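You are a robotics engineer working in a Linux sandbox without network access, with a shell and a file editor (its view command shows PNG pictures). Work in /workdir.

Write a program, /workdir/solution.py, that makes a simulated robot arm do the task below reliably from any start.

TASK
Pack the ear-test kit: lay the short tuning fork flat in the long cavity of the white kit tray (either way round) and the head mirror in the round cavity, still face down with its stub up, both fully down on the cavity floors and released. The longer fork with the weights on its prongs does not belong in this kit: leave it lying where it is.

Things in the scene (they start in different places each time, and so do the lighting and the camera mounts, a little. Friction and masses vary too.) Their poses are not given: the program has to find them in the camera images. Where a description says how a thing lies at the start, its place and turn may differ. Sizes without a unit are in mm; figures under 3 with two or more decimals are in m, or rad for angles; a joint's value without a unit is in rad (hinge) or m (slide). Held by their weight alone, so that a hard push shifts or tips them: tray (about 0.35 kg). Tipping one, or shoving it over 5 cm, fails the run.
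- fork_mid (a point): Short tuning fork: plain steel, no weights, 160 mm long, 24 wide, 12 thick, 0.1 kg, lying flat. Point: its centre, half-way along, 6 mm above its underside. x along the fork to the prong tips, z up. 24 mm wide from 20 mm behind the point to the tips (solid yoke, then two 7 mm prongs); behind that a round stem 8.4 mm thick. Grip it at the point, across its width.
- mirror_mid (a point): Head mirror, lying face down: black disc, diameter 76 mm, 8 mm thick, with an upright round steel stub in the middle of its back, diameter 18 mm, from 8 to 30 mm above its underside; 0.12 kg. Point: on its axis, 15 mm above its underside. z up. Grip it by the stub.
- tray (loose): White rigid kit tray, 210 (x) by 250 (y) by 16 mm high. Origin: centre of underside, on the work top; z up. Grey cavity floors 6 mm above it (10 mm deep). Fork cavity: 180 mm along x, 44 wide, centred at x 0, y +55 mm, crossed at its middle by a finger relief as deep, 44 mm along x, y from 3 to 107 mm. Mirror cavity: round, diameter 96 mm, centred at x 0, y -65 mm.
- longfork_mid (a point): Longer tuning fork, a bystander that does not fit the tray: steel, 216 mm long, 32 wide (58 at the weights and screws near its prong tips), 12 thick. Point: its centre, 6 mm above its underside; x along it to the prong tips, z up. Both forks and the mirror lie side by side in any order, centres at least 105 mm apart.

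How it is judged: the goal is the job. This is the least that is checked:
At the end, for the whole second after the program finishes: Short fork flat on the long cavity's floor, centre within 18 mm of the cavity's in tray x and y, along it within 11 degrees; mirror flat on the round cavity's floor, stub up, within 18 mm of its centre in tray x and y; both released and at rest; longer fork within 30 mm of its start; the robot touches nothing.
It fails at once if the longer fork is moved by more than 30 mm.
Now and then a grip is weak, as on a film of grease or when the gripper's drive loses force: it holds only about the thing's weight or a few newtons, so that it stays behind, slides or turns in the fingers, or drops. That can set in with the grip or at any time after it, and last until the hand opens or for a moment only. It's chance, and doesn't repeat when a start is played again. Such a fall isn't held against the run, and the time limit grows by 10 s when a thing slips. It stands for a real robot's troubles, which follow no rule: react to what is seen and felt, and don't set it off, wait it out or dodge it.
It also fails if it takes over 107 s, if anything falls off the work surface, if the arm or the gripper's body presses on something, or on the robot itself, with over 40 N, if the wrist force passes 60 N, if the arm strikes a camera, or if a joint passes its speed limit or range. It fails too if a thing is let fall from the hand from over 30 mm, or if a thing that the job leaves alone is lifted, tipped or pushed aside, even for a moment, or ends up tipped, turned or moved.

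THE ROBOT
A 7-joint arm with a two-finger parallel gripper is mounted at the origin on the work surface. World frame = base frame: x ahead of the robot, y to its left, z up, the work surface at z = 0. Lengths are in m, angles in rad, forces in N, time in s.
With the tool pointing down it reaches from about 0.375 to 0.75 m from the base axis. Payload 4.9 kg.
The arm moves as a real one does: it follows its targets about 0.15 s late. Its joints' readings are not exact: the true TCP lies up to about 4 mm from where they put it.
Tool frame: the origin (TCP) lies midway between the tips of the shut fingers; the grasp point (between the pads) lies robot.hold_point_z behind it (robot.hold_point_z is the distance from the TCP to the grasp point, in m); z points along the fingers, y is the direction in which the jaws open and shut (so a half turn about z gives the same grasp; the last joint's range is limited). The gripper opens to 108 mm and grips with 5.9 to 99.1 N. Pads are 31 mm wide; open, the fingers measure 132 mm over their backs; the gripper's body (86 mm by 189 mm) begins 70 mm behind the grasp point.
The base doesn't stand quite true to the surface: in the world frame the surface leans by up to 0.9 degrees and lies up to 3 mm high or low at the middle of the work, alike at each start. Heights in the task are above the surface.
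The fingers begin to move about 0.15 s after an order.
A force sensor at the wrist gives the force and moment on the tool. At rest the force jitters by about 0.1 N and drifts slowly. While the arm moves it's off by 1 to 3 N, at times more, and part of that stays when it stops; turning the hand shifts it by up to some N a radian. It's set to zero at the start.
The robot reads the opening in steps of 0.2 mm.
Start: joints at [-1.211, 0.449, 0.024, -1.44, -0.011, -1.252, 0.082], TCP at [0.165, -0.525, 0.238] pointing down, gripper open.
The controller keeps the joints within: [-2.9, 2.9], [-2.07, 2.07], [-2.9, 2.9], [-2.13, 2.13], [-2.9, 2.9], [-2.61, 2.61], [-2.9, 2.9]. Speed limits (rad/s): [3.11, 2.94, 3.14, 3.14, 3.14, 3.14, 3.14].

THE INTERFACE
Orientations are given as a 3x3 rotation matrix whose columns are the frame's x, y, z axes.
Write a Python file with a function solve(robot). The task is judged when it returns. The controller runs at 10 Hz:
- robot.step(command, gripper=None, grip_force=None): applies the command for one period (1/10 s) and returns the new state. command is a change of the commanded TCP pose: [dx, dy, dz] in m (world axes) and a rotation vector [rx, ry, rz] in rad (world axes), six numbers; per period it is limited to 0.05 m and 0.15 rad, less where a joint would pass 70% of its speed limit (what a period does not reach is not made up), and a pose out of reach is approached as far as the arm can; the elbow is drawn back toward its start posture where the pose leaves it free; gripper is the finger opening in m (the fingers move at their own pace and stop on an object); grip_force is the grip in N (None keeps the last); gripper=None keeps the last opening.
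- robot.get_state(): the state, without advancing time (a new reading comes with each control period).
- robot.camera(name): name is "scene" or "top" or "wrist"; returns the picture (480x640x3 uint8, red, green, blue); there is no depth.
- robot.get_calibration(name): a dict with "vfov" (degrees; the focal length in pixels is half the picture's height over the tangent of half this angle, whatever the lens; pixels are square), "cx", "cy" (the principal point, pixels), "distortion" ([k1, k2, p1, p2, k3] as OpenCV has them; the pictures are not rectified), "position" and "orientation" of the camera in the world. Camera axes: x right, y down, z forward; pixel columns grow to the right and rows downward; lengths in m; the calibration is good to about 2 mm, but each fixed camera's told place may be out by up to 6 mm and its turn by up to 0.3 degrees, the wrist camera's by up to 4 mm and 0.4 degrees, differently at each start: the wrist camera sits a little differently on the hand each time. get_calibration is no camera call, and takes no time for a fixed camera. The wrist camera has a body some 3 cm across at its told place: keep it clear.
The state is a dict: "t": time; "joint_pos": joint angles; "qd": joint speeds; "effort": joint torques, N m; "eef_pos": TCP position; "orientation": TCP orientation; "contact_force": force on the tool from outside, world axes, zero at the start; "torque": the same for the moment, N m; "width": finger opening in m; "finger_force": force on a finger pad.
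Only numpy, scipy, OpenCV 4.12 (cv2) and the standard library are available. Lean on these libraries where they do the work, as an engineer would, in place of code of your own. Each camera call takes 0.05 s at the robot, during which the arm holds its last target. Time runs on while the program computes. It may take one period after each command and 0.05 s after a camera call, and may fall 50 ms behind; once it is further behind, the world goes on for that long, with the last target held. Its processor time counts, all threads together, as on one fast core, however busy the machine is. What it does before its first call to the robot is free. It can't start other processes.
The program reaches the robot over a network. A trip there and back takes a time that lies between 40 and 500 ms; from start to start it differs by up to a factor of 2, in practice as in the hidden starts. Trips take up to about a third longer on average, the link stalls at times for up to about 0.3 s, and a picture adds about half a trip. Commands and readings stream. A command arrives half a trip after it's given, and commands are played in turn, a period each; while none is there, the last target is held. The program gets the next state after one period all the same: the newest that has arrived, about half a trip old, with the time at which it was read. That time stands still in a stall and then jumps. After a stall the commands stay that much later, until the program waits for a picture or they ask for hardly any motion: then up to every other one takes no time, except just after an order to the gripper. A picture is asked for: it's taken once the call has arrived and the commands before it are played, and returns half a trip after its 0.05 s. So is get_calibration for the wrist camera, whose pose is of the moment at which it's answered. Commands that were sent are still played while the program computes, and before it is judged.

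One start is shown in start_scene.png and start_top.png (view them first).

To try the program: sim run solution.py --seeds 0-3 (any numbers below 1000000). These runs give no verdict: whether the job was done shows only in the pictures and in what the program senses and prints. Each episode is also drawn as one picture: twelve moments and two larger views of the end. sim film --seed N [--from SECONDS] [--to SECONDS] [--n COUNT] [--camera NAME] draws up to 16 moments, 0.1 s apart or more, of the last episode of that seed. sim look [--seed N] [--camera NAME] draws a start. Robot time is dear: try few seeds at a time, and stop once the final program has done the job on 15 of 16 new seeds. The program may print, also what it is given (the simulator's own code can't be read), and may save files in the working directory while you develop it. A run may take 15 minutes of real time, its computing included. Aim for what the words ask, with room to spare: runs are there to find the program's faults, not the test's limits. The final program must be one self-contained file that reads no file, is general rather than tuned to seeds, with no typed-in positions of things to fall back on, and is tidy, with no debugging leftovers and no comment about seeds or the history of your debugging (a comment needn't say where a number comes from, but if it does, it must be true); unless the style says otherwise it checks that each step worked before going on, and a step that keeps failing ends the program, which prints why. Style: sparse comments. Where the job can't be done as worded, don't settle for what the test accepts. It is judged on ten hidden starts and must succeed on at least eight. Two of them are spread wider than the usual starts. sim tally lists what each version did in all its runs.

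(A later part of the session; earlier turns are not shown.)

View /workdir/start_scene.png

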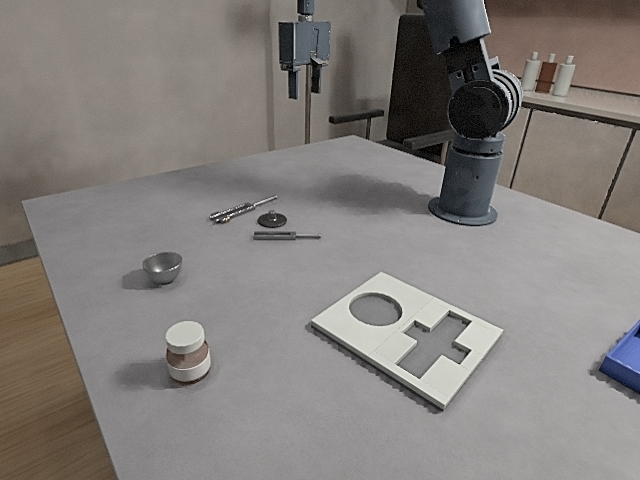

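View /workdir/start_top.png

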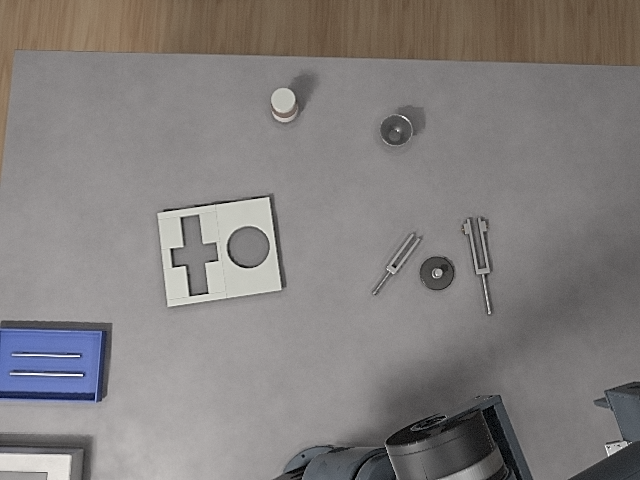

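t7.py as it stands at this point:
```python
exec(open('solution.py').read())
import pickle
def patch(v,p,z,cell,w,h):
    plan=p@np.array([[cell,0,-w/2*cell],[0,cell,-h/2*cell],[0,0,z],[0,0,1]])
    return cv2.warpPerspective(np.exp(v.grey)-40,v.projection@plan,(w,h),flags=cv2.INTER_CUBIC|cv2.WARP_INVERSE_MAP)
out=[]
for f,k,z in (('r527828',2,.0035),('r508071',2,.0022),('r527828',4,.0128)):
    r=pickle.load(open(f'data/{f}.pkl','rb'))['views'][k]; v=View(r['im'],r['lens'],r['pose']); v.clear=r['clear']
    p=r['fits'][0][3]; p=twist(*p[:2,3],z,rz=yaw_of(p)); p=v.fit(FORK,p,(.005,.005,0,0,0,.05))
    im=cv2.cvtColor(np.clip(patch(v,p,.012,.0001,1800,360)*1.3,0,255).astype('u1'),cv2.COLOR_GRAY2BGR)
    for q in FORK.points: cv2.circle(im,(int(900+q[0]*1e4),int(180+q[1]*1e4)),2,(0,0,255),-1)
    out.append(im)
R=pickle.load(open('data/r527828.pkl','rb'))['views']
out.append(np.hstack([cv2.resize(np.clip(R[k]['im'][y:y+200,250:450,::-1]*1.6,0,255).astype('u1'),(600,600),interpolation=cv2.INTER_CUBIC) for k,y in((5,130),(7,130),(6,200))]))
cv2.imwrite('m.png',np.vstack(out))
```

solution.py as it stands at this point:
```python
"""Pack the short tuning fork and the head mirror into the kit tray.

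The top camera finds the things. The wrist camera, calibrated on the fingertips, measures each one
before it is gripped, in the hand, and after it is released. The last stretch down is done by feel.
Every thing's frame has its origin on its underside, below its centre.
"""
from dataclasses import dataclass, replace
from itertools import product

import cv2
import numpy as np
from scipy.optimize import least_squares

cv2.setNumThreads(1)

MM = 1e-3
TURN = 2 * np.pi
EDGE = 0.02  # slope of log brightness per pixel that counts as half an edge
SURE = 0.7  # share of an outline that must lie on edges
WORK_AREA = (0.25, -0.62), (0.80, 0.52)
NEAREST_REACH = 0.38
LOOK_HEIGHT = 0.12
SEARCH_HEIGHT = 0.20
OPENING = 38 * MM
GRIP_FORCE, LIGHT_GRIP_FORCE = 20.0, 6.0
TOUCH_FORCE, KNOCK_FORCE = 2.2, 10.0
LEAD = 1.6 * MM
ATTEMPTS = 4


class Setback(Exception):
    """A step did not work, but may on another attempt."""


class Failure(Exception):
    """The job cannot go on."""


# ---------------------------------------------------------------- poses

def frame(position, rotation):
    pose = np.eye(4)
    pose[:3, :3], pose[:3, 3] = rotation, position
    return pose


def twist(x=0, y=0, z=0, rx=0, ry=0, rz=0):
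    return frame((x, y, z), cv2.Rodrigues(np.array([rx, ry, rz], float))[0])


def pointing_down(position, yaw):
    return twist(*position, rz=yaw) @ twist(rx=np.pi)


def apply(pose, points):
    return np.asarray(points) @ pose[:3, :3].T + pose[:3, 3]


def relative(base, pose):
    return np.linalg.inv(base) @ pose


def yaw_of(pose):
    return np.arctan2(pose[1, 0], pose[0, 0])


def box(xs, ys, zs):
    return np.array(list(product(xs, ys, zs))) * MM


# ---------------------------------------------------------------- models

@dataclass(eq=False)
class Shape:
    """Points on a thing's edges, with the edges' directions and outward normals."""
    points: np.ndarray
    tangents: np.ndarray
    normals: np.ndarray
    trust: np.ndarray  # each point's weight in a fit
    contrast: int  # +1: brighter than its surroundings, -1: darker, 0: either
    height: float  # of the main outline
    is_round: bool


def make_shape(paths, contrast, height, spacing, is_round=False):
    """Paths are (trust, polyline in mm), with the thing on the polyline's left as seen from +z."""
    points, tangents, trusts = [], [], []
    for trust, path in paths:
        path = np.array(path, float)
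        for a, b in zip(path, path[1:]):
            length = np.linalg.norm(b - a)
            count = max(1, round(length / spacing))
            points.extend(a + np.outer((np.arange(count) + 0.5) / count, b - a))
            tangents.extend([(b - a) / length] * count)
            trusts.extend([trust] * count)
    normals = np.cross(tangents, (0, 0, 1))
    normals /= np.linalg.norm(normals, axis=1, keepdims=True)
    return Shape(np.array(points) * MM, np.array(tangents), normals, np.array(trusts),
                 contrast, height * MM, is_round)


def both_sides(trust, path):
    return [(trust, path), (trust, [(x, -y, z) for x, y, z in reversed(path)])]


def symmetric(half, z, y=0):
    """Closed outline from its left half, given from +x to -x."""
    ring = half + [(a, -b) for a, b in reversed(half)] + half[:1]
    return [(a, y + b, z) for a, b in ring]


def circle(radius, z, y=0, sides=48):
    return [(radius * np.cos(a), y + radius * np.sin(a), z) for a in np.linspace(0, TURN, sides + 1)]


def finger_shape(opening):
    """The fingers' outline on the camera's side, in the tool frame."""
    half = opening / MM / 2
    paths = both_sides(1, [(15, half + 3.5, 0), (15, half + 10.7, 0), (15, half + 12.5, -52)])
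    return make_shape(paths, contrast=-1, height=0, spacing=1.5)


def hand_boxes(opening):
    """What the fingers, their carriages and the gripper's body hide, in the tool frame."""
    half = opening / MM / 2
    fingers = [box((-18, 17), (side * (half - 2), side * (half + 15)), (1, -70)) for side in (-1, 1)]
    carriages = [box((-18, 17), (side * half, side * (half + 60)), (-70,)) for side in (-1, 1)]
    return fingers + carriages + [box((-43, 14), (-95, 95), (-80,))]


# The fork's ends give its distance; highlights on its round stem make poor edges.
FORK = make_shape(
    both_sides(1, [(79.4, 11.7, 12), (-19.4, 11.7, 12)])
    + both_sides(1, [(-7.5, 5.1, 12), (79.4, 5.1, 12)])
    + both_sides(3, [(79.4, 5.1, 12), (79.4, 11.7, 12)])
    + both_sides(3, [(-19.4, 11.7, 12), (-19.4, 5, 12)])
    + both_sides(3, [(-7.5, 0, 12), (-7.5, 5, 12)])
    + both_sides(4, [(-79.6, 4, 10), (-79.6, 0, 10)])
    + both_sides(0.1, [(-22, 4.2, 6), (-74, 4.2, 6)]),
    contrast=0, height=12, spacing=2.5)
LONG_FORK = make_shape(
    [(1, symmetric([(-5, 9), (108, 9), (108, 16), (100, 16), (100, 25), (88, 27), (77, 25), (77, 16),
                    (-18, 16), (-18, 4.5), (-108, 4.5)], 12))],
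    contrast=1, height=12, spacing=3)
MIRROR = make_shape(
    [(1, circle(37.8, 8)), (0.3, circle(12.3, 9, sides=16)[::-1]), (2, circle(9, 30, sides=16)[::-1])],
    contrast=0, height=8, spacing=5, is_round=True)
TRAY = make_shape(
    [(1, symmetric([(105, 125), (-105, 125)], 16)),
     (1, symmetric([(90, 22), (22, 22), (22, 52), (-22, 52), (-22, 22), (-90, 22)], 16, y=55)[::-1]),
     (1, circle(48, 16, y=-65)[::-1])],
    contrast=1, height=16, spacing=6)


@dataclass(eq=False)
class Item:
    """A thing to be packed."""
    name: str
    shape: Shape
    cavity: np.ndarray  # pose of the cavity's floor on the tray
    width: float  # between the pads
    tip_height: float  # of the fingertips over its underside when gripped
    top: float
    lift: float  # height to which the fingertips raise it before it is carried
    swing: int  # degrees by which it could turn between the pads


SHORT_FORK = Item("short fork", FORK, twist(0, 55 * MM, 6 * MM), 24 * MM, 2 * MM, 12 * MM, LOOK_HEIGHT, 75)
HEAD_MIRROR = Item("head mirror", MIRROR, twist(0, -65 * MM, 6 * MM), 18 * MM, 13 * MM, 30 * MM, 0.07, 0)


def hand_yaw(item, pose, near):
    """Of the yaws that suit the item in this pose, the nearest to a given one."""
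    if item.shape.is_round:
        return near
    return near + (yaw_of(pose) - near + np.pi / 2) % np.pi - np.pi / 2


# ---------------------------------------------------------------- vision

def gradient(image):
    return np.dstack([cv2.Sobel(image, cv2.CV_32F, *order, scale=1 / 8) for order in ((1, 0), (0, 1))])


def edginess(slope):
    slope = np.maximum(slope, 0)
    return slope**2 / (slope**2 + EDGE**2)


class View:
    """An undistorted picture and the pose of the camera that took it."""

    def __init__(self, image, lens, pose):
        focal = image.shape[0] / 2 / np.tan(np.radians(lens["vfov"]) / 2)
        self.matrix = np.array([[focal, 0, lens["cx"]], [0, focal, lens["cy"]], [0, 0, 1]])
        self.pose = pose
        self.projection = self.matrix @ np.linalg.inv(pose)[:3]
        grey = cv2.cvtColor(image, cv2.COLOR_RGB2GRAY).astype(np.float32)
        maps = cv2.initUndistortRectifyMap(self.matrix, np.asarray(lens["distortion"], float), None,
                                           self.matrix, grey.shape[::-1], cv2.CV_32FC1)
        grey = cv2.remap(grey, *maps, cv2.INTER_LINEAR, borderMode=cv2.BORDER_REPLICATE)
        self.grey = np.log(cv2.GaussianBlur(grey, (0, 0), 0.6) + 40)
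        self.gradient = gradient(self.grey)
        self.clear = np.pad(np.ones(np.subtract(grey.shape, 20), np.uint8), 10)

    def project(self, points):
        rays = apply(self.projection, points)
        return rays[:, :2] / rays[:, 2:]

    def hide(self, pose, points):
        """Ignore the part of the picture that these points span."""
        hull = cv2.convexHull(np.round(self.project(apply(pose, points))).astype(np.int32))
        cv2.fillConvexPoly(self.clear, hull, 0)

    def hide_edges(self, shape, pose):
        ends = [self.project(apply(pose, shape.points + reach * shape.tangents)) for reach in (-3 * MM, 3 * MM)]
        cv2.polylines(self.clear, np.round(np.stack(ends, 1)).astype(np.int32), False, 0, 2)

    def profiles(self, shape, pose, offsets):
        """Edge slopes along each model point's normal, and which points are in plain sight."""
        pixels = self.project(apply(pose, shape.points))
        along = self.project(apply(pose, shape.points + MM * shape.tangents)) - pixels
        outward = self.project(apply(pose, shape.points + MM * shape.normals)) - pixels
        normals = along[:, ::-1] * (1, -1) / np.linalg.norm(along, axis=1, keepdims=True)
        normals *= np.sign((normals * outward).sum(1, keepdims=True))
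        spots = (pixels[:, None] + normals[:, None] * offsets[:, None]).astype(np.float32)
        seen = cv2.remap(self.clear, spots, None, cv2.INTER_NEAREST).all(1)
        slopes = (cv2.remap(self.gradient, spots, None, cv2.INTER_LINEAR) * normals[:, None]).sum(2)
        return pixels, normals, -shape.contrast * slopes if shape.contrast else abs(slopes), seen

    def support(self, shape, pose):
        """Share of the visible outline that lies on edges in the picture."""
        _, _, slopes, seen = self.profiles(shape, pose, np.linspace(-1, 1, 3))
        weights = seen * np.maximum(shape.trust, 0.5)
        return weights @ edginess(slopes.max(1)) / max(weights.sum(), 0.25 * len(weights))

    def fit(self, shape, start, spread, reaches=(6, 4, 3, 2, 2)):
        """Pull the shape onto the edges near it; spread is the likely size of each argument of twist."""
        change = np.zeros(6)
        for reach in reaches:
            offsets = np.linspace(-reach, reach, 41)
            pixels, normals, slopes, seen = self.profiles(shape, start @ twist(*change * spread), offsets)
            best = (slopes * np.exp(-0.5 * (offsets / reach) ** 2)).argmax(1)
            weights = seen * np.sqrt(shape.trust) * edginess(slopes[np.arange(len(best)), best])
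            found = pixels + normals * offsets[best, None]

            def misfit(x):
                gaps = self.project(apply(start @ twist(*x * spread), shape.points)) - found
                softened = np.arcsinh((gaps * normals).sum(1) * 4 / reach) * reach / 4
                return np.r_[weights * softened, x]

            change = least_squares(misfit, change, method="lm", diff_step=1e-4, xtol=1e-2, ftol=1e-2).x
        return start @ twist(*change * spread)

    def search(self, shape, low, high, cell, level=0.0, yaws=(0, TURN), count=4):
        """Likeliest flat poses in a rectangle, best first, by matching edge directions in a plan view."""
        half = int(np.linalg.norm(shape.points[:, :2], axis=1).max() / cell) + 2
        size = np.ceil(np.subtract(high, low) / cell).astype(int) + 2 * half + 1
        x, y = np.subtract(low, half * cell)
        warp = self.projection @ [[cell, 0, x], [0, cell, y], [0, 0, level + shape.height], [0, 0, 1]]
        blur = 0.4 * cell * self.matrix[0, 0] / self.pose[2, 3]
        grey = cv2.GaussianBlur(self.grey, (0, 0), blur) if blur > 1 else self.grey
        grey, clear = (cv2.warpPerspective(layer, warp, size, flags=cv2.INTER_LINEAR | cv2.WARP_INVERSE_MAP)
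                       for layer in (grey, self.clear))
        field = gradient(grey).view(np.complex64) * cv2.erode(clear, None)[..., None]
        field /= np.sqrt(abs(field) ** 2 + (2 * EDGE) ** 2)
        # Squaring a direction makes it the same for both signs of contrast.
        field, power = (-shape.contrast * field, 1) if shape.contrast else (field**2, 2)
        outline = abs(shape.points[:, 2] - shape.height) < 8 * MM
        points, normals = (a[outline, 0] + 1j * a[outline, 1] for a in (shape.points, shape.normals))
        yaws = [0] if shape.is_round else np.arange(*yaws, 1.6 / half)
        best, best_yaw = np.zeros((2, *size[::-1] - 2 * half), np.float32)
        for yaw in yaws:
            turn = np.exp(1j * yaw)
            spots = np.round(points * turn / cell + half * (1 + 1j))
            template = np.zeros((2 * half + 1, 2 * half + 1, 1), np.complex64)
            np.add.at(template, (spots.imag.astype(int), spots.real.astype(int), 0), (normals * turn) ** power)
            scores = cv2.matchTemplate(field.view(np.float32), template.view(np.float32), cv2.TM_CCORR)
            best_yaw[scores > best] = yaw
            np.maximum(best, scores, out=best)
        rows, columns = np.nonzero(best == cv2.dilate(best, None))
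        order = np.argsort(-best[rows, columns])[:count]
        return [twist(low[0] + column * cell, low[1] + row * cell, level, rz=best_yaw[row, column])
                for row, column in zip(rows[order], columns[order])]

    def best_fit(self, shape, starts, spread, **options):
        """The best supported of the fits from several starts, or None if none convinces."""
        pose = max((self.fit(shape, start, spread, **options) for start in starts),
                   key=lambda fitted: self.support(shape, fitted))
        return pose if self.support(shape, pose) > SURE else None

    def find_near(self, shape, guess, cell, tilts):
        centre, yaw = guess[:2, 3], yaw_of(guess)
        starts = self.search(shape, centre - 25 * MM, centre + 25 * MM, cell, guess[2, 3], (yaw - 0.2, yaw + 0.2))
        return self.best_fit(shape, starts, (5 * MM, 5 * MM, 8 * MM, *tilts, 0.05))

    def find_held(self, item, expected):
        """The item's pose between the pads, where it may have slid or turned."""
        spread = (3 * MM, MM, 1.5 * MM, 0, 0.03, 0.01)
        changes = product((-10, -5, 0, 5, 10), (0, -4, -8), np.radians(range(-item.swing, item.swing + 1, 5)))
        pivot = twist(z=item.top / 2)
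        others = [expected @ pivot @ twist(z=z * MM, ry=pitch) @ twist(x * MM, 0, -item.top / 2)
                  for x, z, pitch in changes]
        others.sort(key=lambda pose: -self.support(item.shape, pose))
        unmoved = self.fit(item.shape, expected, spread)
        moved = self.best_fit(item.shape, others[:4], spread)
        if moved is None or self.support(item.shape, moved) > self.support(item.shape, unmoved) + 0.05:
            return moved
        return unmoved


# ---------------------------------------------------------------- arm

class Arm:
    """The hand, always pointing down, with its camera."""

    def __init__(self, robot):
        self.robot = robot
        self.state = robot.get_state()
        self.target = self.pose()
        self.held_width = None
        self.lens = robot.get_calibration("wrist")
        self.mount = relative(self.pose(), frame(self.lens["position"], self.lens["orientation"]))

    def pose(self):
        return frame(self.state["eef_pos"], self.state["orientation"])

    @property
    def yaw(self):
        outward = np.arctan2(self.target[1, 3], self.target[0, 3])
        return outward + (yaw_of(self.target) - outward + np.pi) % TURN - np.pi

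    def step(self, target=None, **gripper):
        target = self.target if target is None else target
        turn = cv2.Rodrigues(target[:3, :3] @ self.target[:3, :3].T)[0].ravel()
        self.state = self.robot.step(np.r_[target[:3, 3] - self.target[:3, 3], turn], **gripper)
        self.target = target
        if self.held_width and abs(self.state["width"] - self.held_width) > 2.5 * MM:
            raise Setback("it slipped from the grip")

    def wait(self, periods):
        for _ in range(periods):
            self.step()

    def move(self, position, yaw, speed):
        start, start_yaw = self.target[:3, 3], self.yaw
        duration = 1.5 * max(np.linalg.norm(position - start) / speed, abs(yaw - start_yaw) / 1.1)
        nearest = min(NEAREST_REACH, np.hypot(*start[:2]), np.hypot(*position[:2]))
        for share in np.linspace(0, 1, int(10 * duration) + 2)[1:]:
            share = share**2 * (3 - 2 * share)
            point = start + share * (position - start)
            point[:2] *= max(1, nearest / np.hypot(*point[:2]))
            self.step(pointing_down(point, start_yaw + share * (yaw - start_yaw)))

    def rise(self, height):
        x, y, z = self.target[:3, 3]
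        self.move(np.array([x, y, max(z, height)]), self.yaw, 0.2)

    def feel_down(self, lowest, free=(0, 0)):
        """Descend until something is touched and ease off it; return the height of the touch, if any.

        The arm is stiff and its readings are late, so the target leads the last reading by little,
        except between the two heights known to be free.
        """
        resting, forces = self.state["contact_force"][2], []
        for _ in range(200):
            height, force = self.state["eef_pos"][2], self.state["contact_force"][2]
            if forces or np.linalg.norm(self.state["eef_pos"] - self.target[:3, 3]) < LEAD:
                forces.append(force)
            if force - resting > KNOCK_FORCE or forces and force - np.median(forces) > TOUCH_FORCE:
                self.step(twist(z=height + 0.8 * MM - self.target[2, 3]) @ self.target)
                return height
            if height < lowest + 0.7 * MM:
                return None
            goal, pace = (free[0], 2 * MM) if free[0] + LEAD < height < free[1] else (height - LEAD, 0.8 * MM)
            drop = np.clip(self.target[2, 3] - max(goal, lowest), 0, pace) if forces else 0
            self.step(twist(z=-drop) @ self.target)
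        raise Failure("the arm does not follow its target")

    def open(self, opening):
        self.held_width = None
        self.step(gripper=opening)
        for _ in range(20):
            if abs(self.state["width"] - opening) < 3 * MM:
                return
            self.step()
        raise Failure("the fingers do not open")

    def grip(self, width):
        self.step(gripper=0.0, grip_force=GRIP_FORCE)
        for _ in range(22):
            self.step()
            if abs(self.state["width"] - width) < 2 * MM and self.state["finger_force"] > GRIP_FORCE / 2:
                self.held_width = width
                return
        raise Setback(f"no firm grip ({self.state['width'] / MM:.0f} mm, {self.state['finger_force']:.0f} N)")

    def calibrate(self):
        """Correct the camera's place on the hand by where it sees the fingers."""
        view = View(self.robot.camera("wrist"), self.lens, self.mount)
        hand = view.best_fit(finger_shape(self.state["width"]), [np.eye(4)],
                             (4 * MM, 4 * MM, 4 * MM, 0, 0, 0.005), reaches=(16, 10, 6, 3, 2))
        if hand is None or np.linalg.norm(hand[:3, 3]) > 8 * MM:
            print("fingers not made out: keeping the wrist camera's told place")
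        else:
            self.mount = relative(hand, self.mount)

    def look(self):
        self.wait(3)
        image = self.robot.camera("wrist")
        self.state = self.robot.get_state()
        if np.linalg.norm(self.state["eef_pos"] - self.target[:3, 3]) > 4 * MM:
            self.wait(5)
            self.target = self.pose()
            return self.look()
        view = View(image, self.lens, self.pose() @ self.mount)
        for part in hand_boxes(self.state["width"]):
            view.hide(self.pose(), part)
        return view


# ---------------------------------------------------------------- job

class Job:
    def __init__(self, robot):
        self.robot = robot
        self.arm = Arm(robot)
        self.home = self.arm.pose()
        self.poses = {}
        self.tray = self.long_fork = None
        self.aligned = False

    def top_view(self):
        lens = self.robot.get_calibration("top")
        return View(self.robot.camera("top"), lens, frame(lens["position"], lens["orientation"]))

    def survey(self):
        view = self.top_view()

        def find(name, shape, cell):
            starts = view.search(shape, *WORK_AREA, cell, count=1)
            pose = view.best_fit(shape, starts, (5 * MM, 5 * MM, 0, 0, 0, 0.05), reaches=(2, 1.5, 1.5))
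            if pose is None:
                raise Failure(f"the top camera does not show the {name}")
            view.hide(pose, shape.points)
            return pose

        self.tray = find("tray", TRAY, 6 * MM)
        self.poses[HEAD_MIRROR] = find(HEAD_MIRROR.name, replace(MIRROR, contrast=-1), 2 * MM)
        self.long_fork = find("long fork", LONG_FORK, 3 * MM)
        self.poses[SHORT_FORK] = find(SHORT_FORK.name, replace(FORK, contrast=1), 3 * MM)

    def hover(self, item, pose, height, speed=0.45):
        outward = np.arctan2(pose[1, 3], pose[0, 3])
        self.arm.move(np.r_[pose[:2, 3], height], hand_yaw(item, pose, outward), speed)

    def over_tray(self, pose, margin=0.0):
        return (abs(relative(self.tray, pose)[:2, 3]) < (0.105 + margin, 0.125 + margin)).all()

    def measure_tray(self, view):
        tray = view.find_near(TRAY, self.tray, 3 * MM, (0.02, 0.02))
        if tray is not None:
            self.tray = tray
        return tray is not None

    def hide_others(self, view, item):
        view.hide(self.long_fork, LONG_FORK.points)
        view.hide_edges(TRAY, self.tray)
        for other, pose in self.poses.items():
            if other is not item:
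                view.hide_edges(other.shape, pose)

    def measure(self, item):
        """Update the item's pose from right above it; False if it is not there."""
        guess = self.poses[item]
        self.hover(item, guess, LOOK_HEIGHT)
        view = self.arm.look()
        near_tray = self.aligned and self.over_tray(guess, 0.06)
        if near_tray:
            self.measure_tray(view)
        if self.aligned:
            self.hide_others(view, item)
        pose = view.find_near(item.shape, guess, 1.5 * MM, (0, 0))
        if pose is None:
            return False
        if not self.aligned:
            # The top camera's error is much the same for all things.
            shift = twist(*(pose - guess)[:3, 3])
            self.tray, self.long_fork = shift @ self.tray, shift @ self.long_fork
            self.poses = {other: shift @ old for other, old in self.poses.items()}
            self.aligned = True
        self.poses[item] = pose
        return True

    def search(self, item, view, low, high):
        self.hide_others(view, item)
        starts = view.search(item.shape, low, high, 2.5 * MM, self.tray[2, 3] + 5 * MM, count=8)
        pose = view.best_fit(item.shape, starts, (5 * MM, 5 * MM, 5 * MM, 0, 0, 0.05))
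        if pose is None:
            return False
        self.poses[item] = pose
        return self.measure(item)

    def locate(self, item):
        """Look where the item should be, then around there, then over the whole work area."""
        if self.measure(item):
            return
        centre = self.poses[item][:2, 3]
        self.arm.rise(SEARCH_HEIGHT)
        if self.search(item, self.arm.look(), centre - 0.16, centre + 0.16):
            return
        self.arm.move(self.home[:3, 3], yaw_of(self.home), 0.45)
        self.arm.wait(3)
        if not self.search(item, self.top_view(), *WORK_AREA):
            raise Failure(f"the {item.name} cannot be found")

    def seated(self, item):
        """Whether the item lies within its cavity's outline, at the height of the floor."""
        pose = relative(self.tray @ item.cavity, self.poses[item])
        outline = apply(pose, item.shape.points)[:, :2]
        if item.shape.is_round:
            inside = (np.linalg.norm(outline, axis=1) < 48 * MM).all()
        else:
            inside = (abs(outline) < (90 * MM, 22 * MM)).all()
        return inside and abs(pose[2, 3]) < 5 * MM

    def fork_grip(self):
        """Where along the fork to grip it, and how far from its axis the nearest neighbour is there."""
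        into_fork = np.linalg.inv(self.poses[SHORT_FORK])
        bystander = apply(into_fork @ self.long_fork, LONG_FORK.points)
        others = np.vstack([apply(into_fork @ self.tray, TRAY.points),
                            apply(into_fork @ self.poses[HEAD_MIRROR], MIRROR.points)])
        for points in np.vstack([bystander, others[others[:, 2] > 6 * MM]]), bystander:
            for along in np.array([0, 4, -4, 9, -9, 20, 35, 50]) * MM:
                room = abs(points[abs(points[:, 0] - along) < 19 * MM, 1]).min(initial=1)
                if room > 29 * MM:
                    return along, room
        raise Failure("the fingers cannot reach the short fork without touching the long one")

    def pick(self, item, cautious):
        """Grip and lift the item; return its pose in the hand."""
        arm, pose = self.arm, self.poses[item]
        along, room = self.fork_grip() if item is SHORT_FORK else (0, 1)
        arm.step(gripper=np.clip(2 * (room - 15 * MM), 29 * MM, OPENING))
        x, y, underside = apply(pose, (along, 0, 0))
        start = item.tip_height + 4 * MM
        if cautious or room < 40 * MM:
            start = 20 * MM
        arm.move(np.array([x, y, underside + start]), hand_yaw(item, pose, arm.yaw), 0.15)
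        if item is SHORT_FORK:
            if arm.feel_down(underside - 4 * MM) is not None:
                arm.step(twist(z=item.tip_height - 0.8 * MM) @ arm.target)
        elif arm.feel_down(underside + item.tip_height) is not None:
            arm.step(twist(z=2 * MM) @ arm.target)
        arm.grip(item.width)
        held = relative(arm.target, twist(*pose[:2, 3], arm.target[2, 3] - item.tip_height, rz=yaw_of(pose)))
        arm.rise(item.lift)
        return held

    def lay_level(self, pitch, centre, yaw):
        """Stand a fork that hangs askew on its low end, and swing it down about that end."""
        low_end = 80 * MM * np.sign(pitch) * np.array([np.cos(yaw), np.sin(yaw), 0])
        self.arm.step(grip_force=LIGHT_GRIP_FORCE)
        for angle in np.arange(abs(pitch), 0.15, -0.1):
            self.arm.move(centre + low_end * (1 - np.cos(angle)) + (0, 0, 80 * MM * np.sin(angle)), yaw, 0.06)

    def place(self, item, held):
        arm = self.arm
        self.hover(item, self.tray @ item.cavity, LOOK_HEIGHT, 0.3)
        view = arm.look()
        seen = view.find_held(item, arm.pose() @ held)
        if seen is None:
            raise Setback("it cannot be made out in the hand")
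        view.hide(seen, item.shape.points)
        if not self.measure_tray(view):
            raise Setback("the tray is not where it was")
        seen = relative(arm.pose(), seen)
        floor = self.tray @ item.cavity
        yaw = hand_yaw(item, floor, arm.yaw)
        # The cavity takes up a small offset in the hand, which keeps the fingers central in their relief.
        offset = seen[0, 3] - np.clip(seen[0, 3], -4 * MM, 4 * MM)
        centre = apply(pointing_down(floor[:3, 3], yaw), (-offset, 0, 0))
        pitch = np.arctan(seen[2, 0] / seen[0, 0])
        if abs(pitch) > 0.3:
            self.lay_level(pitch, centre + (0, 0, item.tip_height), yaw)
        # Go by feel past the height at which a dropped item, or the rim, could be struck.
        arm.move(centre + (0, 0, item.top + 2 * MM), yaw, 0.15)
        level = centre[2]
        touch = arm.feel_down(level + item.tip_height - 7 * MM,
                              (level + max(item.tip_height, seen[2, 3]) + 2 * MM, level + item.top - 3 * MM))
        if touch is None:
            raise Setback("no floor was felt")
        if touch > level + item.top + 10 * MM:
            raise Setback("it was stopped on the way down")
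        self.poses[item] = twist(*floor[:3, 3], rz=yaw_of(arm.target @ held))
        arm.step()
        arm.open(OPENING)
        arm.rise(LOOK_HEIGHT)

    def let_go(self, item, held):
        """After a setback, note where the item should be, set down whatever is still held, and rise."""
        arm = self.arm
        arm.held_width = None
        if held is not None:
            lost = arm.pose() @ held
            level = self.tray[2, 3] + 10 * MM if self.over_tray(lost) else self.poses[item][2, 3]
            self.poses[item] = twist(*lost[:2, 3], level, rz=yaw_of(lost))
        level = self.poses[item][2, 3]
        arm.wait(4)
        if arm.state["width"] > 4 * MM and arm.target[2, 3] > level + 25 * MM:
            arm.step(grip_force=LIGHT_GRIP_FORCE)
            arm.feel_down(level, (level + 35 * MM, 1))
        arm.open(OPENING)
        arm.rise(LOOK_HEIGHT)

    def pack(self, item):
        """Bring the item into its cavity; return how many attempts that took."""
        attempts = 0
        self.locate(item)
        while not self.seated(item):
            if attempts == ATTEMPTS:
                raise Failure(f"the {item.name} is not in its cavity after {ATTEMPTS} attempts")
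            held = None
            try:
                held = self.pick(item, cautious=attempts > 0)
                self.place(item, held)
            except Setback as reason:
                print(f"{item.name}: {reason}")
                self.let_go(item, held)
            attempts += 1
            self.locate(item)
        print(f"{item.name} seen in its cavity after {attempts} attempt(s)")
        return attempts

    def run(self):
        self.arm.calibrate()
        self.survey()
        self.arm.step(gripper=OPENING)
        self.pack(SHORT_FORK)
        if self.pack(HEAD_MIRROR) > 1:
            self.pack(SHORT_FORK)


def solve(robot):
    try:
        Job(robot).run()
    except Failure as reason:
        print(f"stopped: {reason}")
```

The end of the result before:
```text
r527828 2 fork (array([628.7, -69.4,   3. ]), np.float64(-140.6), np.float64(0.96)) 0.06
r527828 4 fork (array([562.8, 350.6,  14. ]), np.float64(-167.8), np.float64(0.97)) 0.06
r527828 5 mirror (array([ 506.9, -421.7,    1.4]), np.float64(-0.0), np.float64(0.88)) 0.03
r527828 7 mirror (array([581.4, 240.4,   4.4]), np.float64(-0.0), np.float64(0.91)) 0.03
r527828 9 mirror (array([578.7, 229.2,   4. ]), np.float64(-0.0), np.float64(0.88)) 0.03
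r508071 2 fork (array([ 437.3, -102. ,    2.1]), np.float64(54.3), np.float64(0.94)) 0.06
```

```bash
cd /workdir; cat > t9.py <<'E'
exec(open('solution.py').read())
import pickle,time
np.set_printoptions(precision=1,suppress=True,linewidth=150)
R=pickle.load(open(f'data/r527828.pkl','rb'))['views'];out=[];o2=[]
for k in (5,7,9):
    r=R[k]; v=View(r['im'],r['lens'],r['pose']); v.clear=r['clear'].copy()
    n,_,g,_,_=r['fits'][0]; sh=MIRROR
    if k>5: T=v.find_near(TRAY,R[7]['fits'][1][3],.003,(.02,.02)); v.hide_edges(TRAY,T)
    p=v.find_near(sh,g,.0015,(0,0))
    q=p.copy(); q[2,3]=.0128 if k>5 else 0; q=v.fit(sh,q,(.005,.005,0,0,0,0)); print(v.support(sh,q),v.support(sh,p))
    for pp,o in((p,out),(q,o2)):
        im=np.clip((np.exp(v.grey)-40)*1.7,0,255).astype('u1'); im=cv2.cvtColor(im,cv2.COLOR_GRAY2BGR); im[v.clear==0,0]=255
        im=cv2.resize(im[130:330,250:450],(600,600),interpolation=cv2.INTER_CUBIC)
        for u in v.project(apply(pp,sh.points)): cv2.circle(im,tuple(np.round((u-(250,130)+.5)*3-.5).astype(int)),2,(0,0,255),-1)
        o.append(im)
cv2.imwrite('m.png',np.vstack([np.hstack(out),np.hstack(o2)]))
E
python3 t9.py
```

View /workdir/m.png

```text
0.883594510858117 0.8806758762022008
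0.8848120092643122 0.9057547140308594
0.8688861737820649 0.8765954581995465
```

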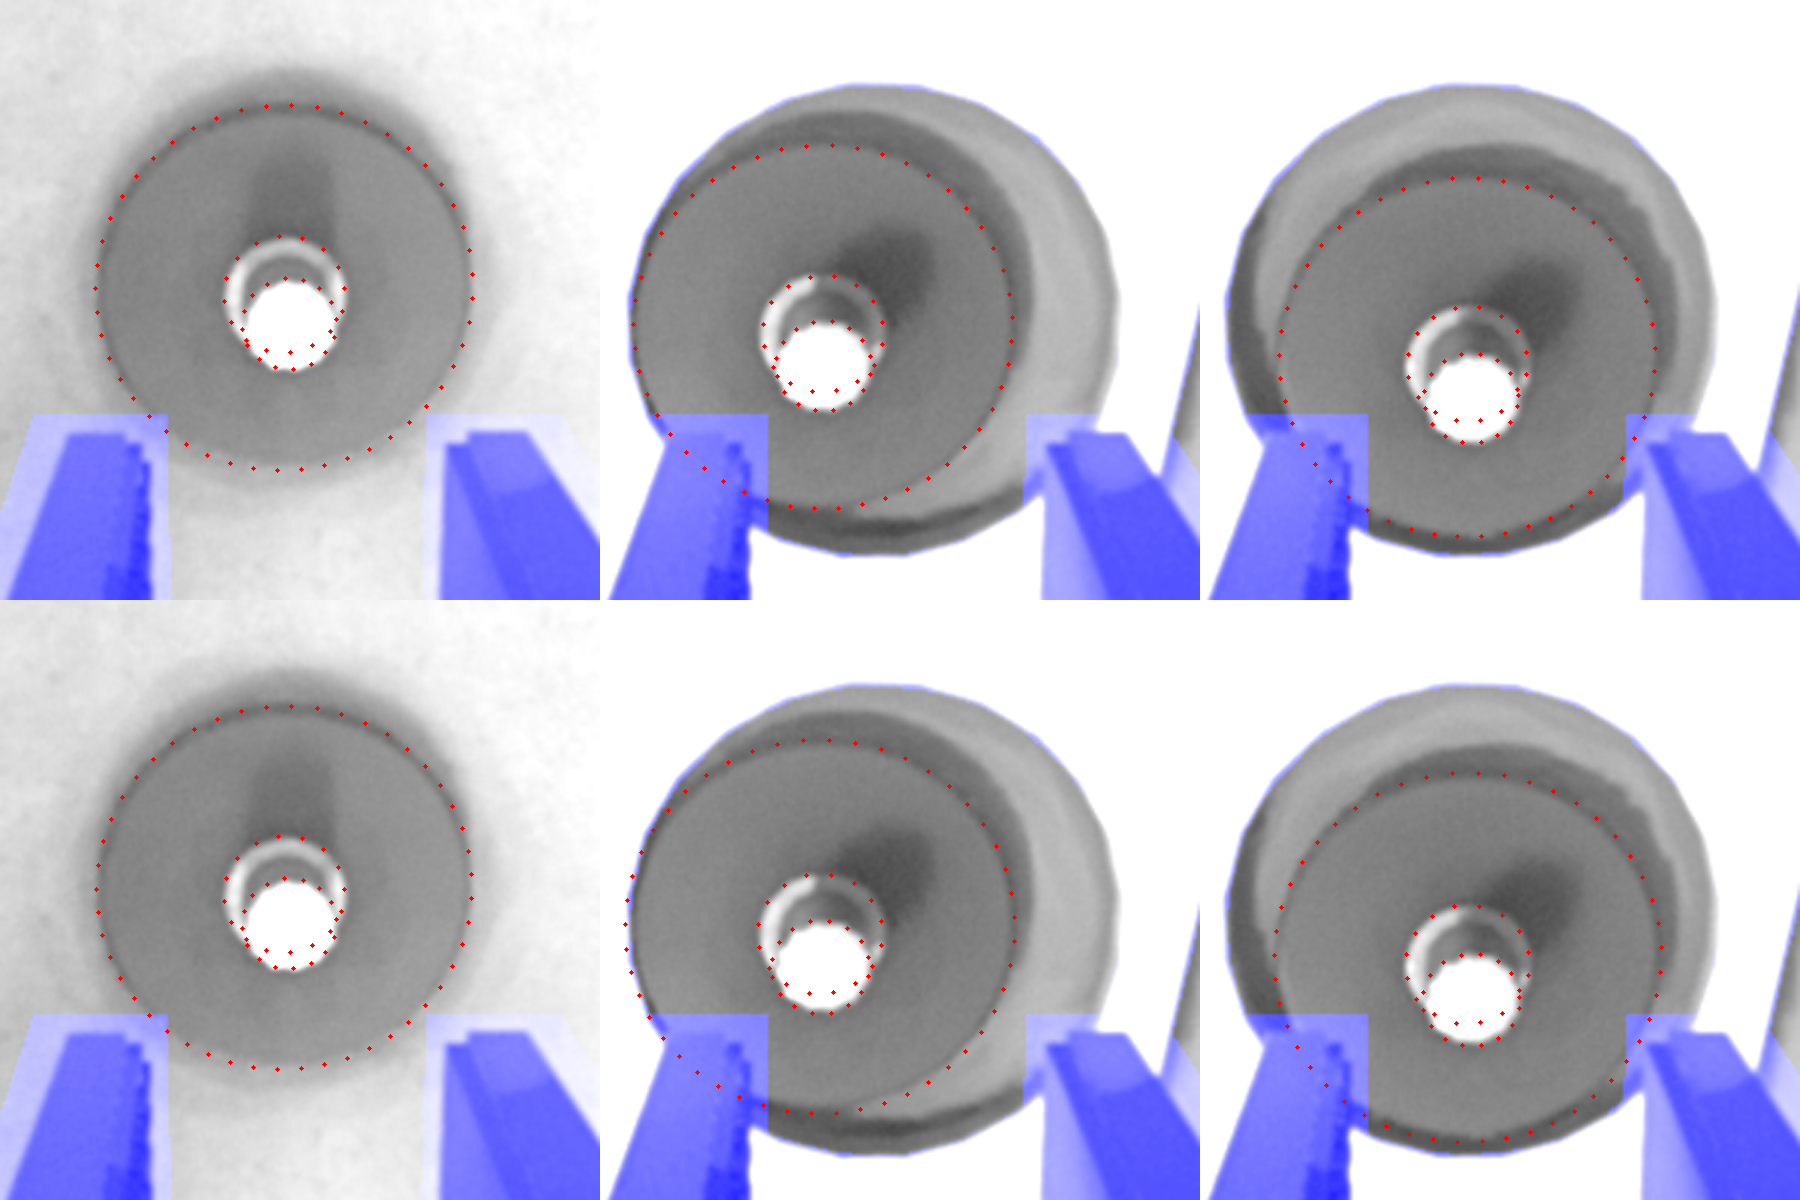

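```bash
cd /workdir; python3 - <<'E'
s=open('solution.py').read()
def rep(a,b):
    global s
    assert s.count(a)==1,a; s=s.replace(a,b)
rep("circle(37.8, 8)","circle(37.3, 8)")
rep('''    tip_height: float  # of the fingertips over its underside when gripped
    top: float
''','''    ledge: float  # height over its underside at which the open fingertips come to rest
    tip_height: float  # of the fingertips over its underside when gripped
    top: float
    doubt: float  # how far its height, as seen, may be out
''')
rep('''SHORT_FORK = Item("short fork", FORK, twist(0, 55 * MM, 6 * MM), 24 * MM, 2 * MM, 12 * MM, LOOK_HEIGHT, 75)
HEAD_MIRROR = Item("head mirror", MIRROR, twist(0, -65 * MM, 6 * MM), 18 * MM, 13 * MM, 30 * MM, 0.07, 0)''',
'''SHORT_FORK = Item("short fork", FORK, twist(0, 55 * MM, 6 * MM), width=24 * MM, ledge=0, tip_height=2 * MM,
                  top=12 * MM, doubt=5 * MM, lift=LOOK_HEIGHT, swing=75)
HEAD_MIRROR = Item("head mirror", MIRROR, twist(0, -65 * MM, 6 * MM), width=18 * MM, ledge=8 * MM,
                   tip_height=12 * MM, top=30 * MM, doubt=7 * MM, lift=0.07, swing=0)''')
rep('''        start = item.tip_height + 4 * MM
        if cautious or room < 40 * MM:
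            start = 20 * MM
        arm.move(np.array([x, y, underside + start]), hand_yaw(item, pose, arm.yaw), 0.15)
        if item is SHORT_FORK:
            if arm.feel_down(underside - 4 * MM) is not None:
                arm.step(twist(z=item.tip_height - 0.8 * MM) @ arm.target)
        elif arm.feel_down(underside + item.tip_height) is not None:
            arm.step(twist(z=2 * MM) @ arm.target)
        arm.grip(item.width)
        held = relative(arm.target, twist(*pose[:2, 3], arm.target[2, 3] - item.tip_height, rz=yaw_of(pose)))
''','''        start = 20 * MM if cautious or room < 40 * MM else item.ledge + item.doubt
        arm.move(np.array([x, y, underside + start]), hand_yaw(item, pose, arm.yaw), 0.15)
        touch = arm.feel_down(underside + item.ledge - item.doubt - 2 * MM)
        if touch is not None:
            underside = touch - item.ledge
        arm.rise(underside + item.tip_height)
        arm.grip(item.width)
        held = relative(arm.target, twist(*pose[:2, 3], underside, rz=yaw_of(pose)))
''')
rep('''"""Whether the item lies within its cavity's outline, at the height of the floor."""''','''"""Whether the item lies down in its cavity, clear of the rim all round."""''')
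rep("< 48 * MM).all()","< 46 * MM).all()")
rep("(90 * MM, 22 * MM)).all()","(88 * MM, 20.5 * MM)).all()")
rep("abs(pose[2, 3]) < 5 * MM","abs(pose[2, 3]) < item.doubt + 2 * MM")
open('solution.py','w').write(s)
E
cat solution.py hook.py > dev.py; sim run dev.py --seeds 2,41,45,47
```

```text
seed 2: ran (63.79 s, 2.82 s of it while the program computed)
  peaks (forces smoothed over 0.04 s; joint_speed as a share of its limit): {'wrist_N': 24.36, 'joint_speed': 0.41}
  printed:
      0.0 mirror [-3.1  0.8  0.5] yaw 0.1 tilt [0. 0.] sup 0.99
      7.9 fork [ 437.4 -101.8    2. ] yaw 54.2 tilt [0. 0.] sup 0.94
      10.2-14.8 feel z 2.3 lowest -5.0 free [0. 0.]
      19.2 held [-1.6 -0.   1.1] yaw 0.2 tilt [-1.2 -0. ] sup 0.87
      21.3-29.1 feel z 14.4 lowest 8.5 free [17.5 22.5]
      31.4 fork [539.3 266.1  12.5] yaw -12.0 tilt [0. 0.] sup 0.97
      31.4 in cavity [-0.5 -0.6  0.2] yaw -0.1 tilt [0.9 0.8] True
    short fork seen in its cavity after 1 attempt(s)
      34.6 mirror [ 615.7 -284.2    4.8] yaw 0.0 tilt [0. 0.] sup 0.93
      36.9-44.5 feel z 9.9 lowest 3.8 free [0. 0.]
      48.8 held [-0.8  0.7  1. ] yaw -0.0 tilt [-0.8  0. ] sup 0.93
      50.7-58.8 feel z 22.8 lowest 16.4 free [25.4 38.4]
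      61.2 mirror [515.3 148.5  13.8] yaw 0.0 tilt [0. 0.] sup 0.88
      61.2 in cavity [-0.8  0.2  1.9] yaw 12.0 tilt [0.9 0.5] True
    head mirror seen in its cavity after 1 attempt(s)
    data/r508071.pkl
seed 41: ran (52.33 s, 2.69 s of it while the program computed)
  peaks (forces smoothed over 0.04 s; joint_speed as a share of its limit): {'wrist_N': 18.42, 'joint_speed': 0.26}
  printed:
      0.0 mirror [ 1.9  0.2 -3.8] yaw -0.1 tilt [0. 0.] sup 0.99
      5.6 fork [ 483.8 -268.5   -0.4] yaw 143.0 tilt [0. 0.] sup 0.94
      7.7-11.1 feel z 1.3 lowest -7.4 free [0. 0.]
      16.5 held [-0.5 -0.2  0. ] yaw -0.4 tilt [-0.2  0. ] sup 0.92
      18.4-23.2 feel z 18.6 lowest 7.6 free [16.6 21.6]
      25.4 fork [653.4 336.2  13.4] yaw -170.9 tilt [0. 0.] sup 0.96
      25.4 in cavity [-1.   0.2  0.5] yaw 180.0 tilt [1.  0.8] True
    short fork seen in its cavity after 1 attempt(s)
      27.9 mirror [ 541.8 -115.9    3.7] yaw -0.1 tilt [0. 0.] sup 0.95
      30.2-35.7 feel z 10.9 lowest 2.7 free [0. 0.]
      39.5 held [ 0.5  0.3 -0.4] yaw -0.0 tilt [-1.2  0. ] sup 0.96
      41.2-47.9 feel z 24.5 lowest 17.3 free [26.7 39.3]
      50.0 mirror [674.6 218.   16.8] yaw 0.0 tilt [0. 0.] sup 0.92
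      50.0 in cavity [0.6 0.9 4.8] yaw -9.2 tilt [0.6 0.1] True
    head mirror seen in its cavity after 1 attempt(s)
    data/r431867.pkl
seed 45: ran (61.25 s, 2.67 s of it while the program computed)
  peaks (forces smoothed over 0.04 s; joint_speed as a share of its limit): {'wrist_N': 18.32, 'joint_speed': 0.43}
  printed:
      0.0 mirror [-2.2 -0.   0.8] yaw -0.0 tilt [0. 0.] sup 0.99
      8.0 fork [ 609.7 -141.     0.1] yaw 72.6 tilt [0. 0.] sup 0.94
      10.6-13.5 feel z 3.0 lowest -6.9 free [0. 0.]
      17.3 held [-0.5  0.1  0.5] yaw 0.1 tilt [0.6 0. ] sup 0.94
      19.7-27.1 feel z 12.8 lowest 6.1 free [15.1 20.1]
      29.3 fork [511.9 144.9  12.3] yaw 8.5 tilt [0. 0.] sup 0.97
      29.3 in cavity [ 0.6 -1.1  1.6] yaw -0.2 tilt [1.  0.7] True
    short fork seen in its cavity after 1 attempt(s)
      32.3 mirror [ 618.  -316.4    5.1] yaw -0.0 tilt [0. 0.] sup 0.94
      34.4-42.4 feel z 9.6 lowest 4.1 free [0. 0.]
      46.1 held [-0.6  0.7  0.4] yaw -0.0 tilt [-1.1  0. ] sup 0.97
      47.9-56.4 feel z 21.6 lowest 15.7 free [24.7 37.7]
      58.6 mirror [527.6  26.9   6.8] yaw 0.0 tilt [0. 0.] sup 0.93
      58.6 in cavity [-2.4  0.9 -3.2] yaw -8.6 tilt [1.2 0.3] True
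    head mirror seen in its cavity after 1 attempt(s)
    data/r331877.pkl
seed 47: ran (52.87 s, 2.86 s of it while the program computed)
  peaks (forces smoothed over 0.04 s; joint_speed as a share of its limit): {'wrist_N': 13.44, 'joint_speed': 0.24}
  printed:
      0.0 mirror [ 1.3 -0.2  2.4] yaw -0.0 tilt [0. 0.] sup 0.99
      6.4 fork [644.6 -58.6   3.7] yaw -59.6 tilt [0. 0.] sup 0.98
      8.4-11.9 feel z 4.1 lowest -3.3 free [0. 0.]
      16.2 held [ 0.1 -0.4 -0.7] yaw 0.2 tilt [-0.3 -0. ] sup 0.91
      18.0-23.5 feel z 15.6 lowest 8.4 free [18.1 22.4]
      25.5 fork [555.  367.9  13.9] yaw -11.4 tilt [0. 0.] sup 0.96
      25.5 in cavity [ 0.  -0.2  0.2] yaw 0.2 tilt [1.  1.1] True
    short fork seen in its cavity after 1 attempt(s)
      28.7 mirror [ 631.4 -275.8    5.5] yaw -0.0 tilt [0. 0.] sup 0.93
      30.6-36.7 feel z 10.1 lowest 4.5 free [0. 0.]
      41.1 held [-0.7  0.7  0. ] yaw -0.0 tilt [-2.  0.] sup 0.96
      42.7-48.5 feel z 23.9 lowest 17.4 free [26.4 39.4]
      50.7 mirror [531.5 250.   16.7] yaw -0.0 tilt [0. 0.] sup 0.94
      50.7 in cavity [-0.7  0.   4.3] yaw 11.5 tilt [0.8 0.4] True
    head mirror seen in its cavity after 1 attempt(s)
    data/r838054.pkl
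seed 2 drawn, picture: /workdir/pics/film_10_2.png
seed 41 drawn, picture: /workdir/pics/film_10_41.png
seed 45 drawn, picture: /workdir/pics/film_10_45.png
seed 47 drawn, picture: /workdir/pics/film_10_47.png
4 run
```

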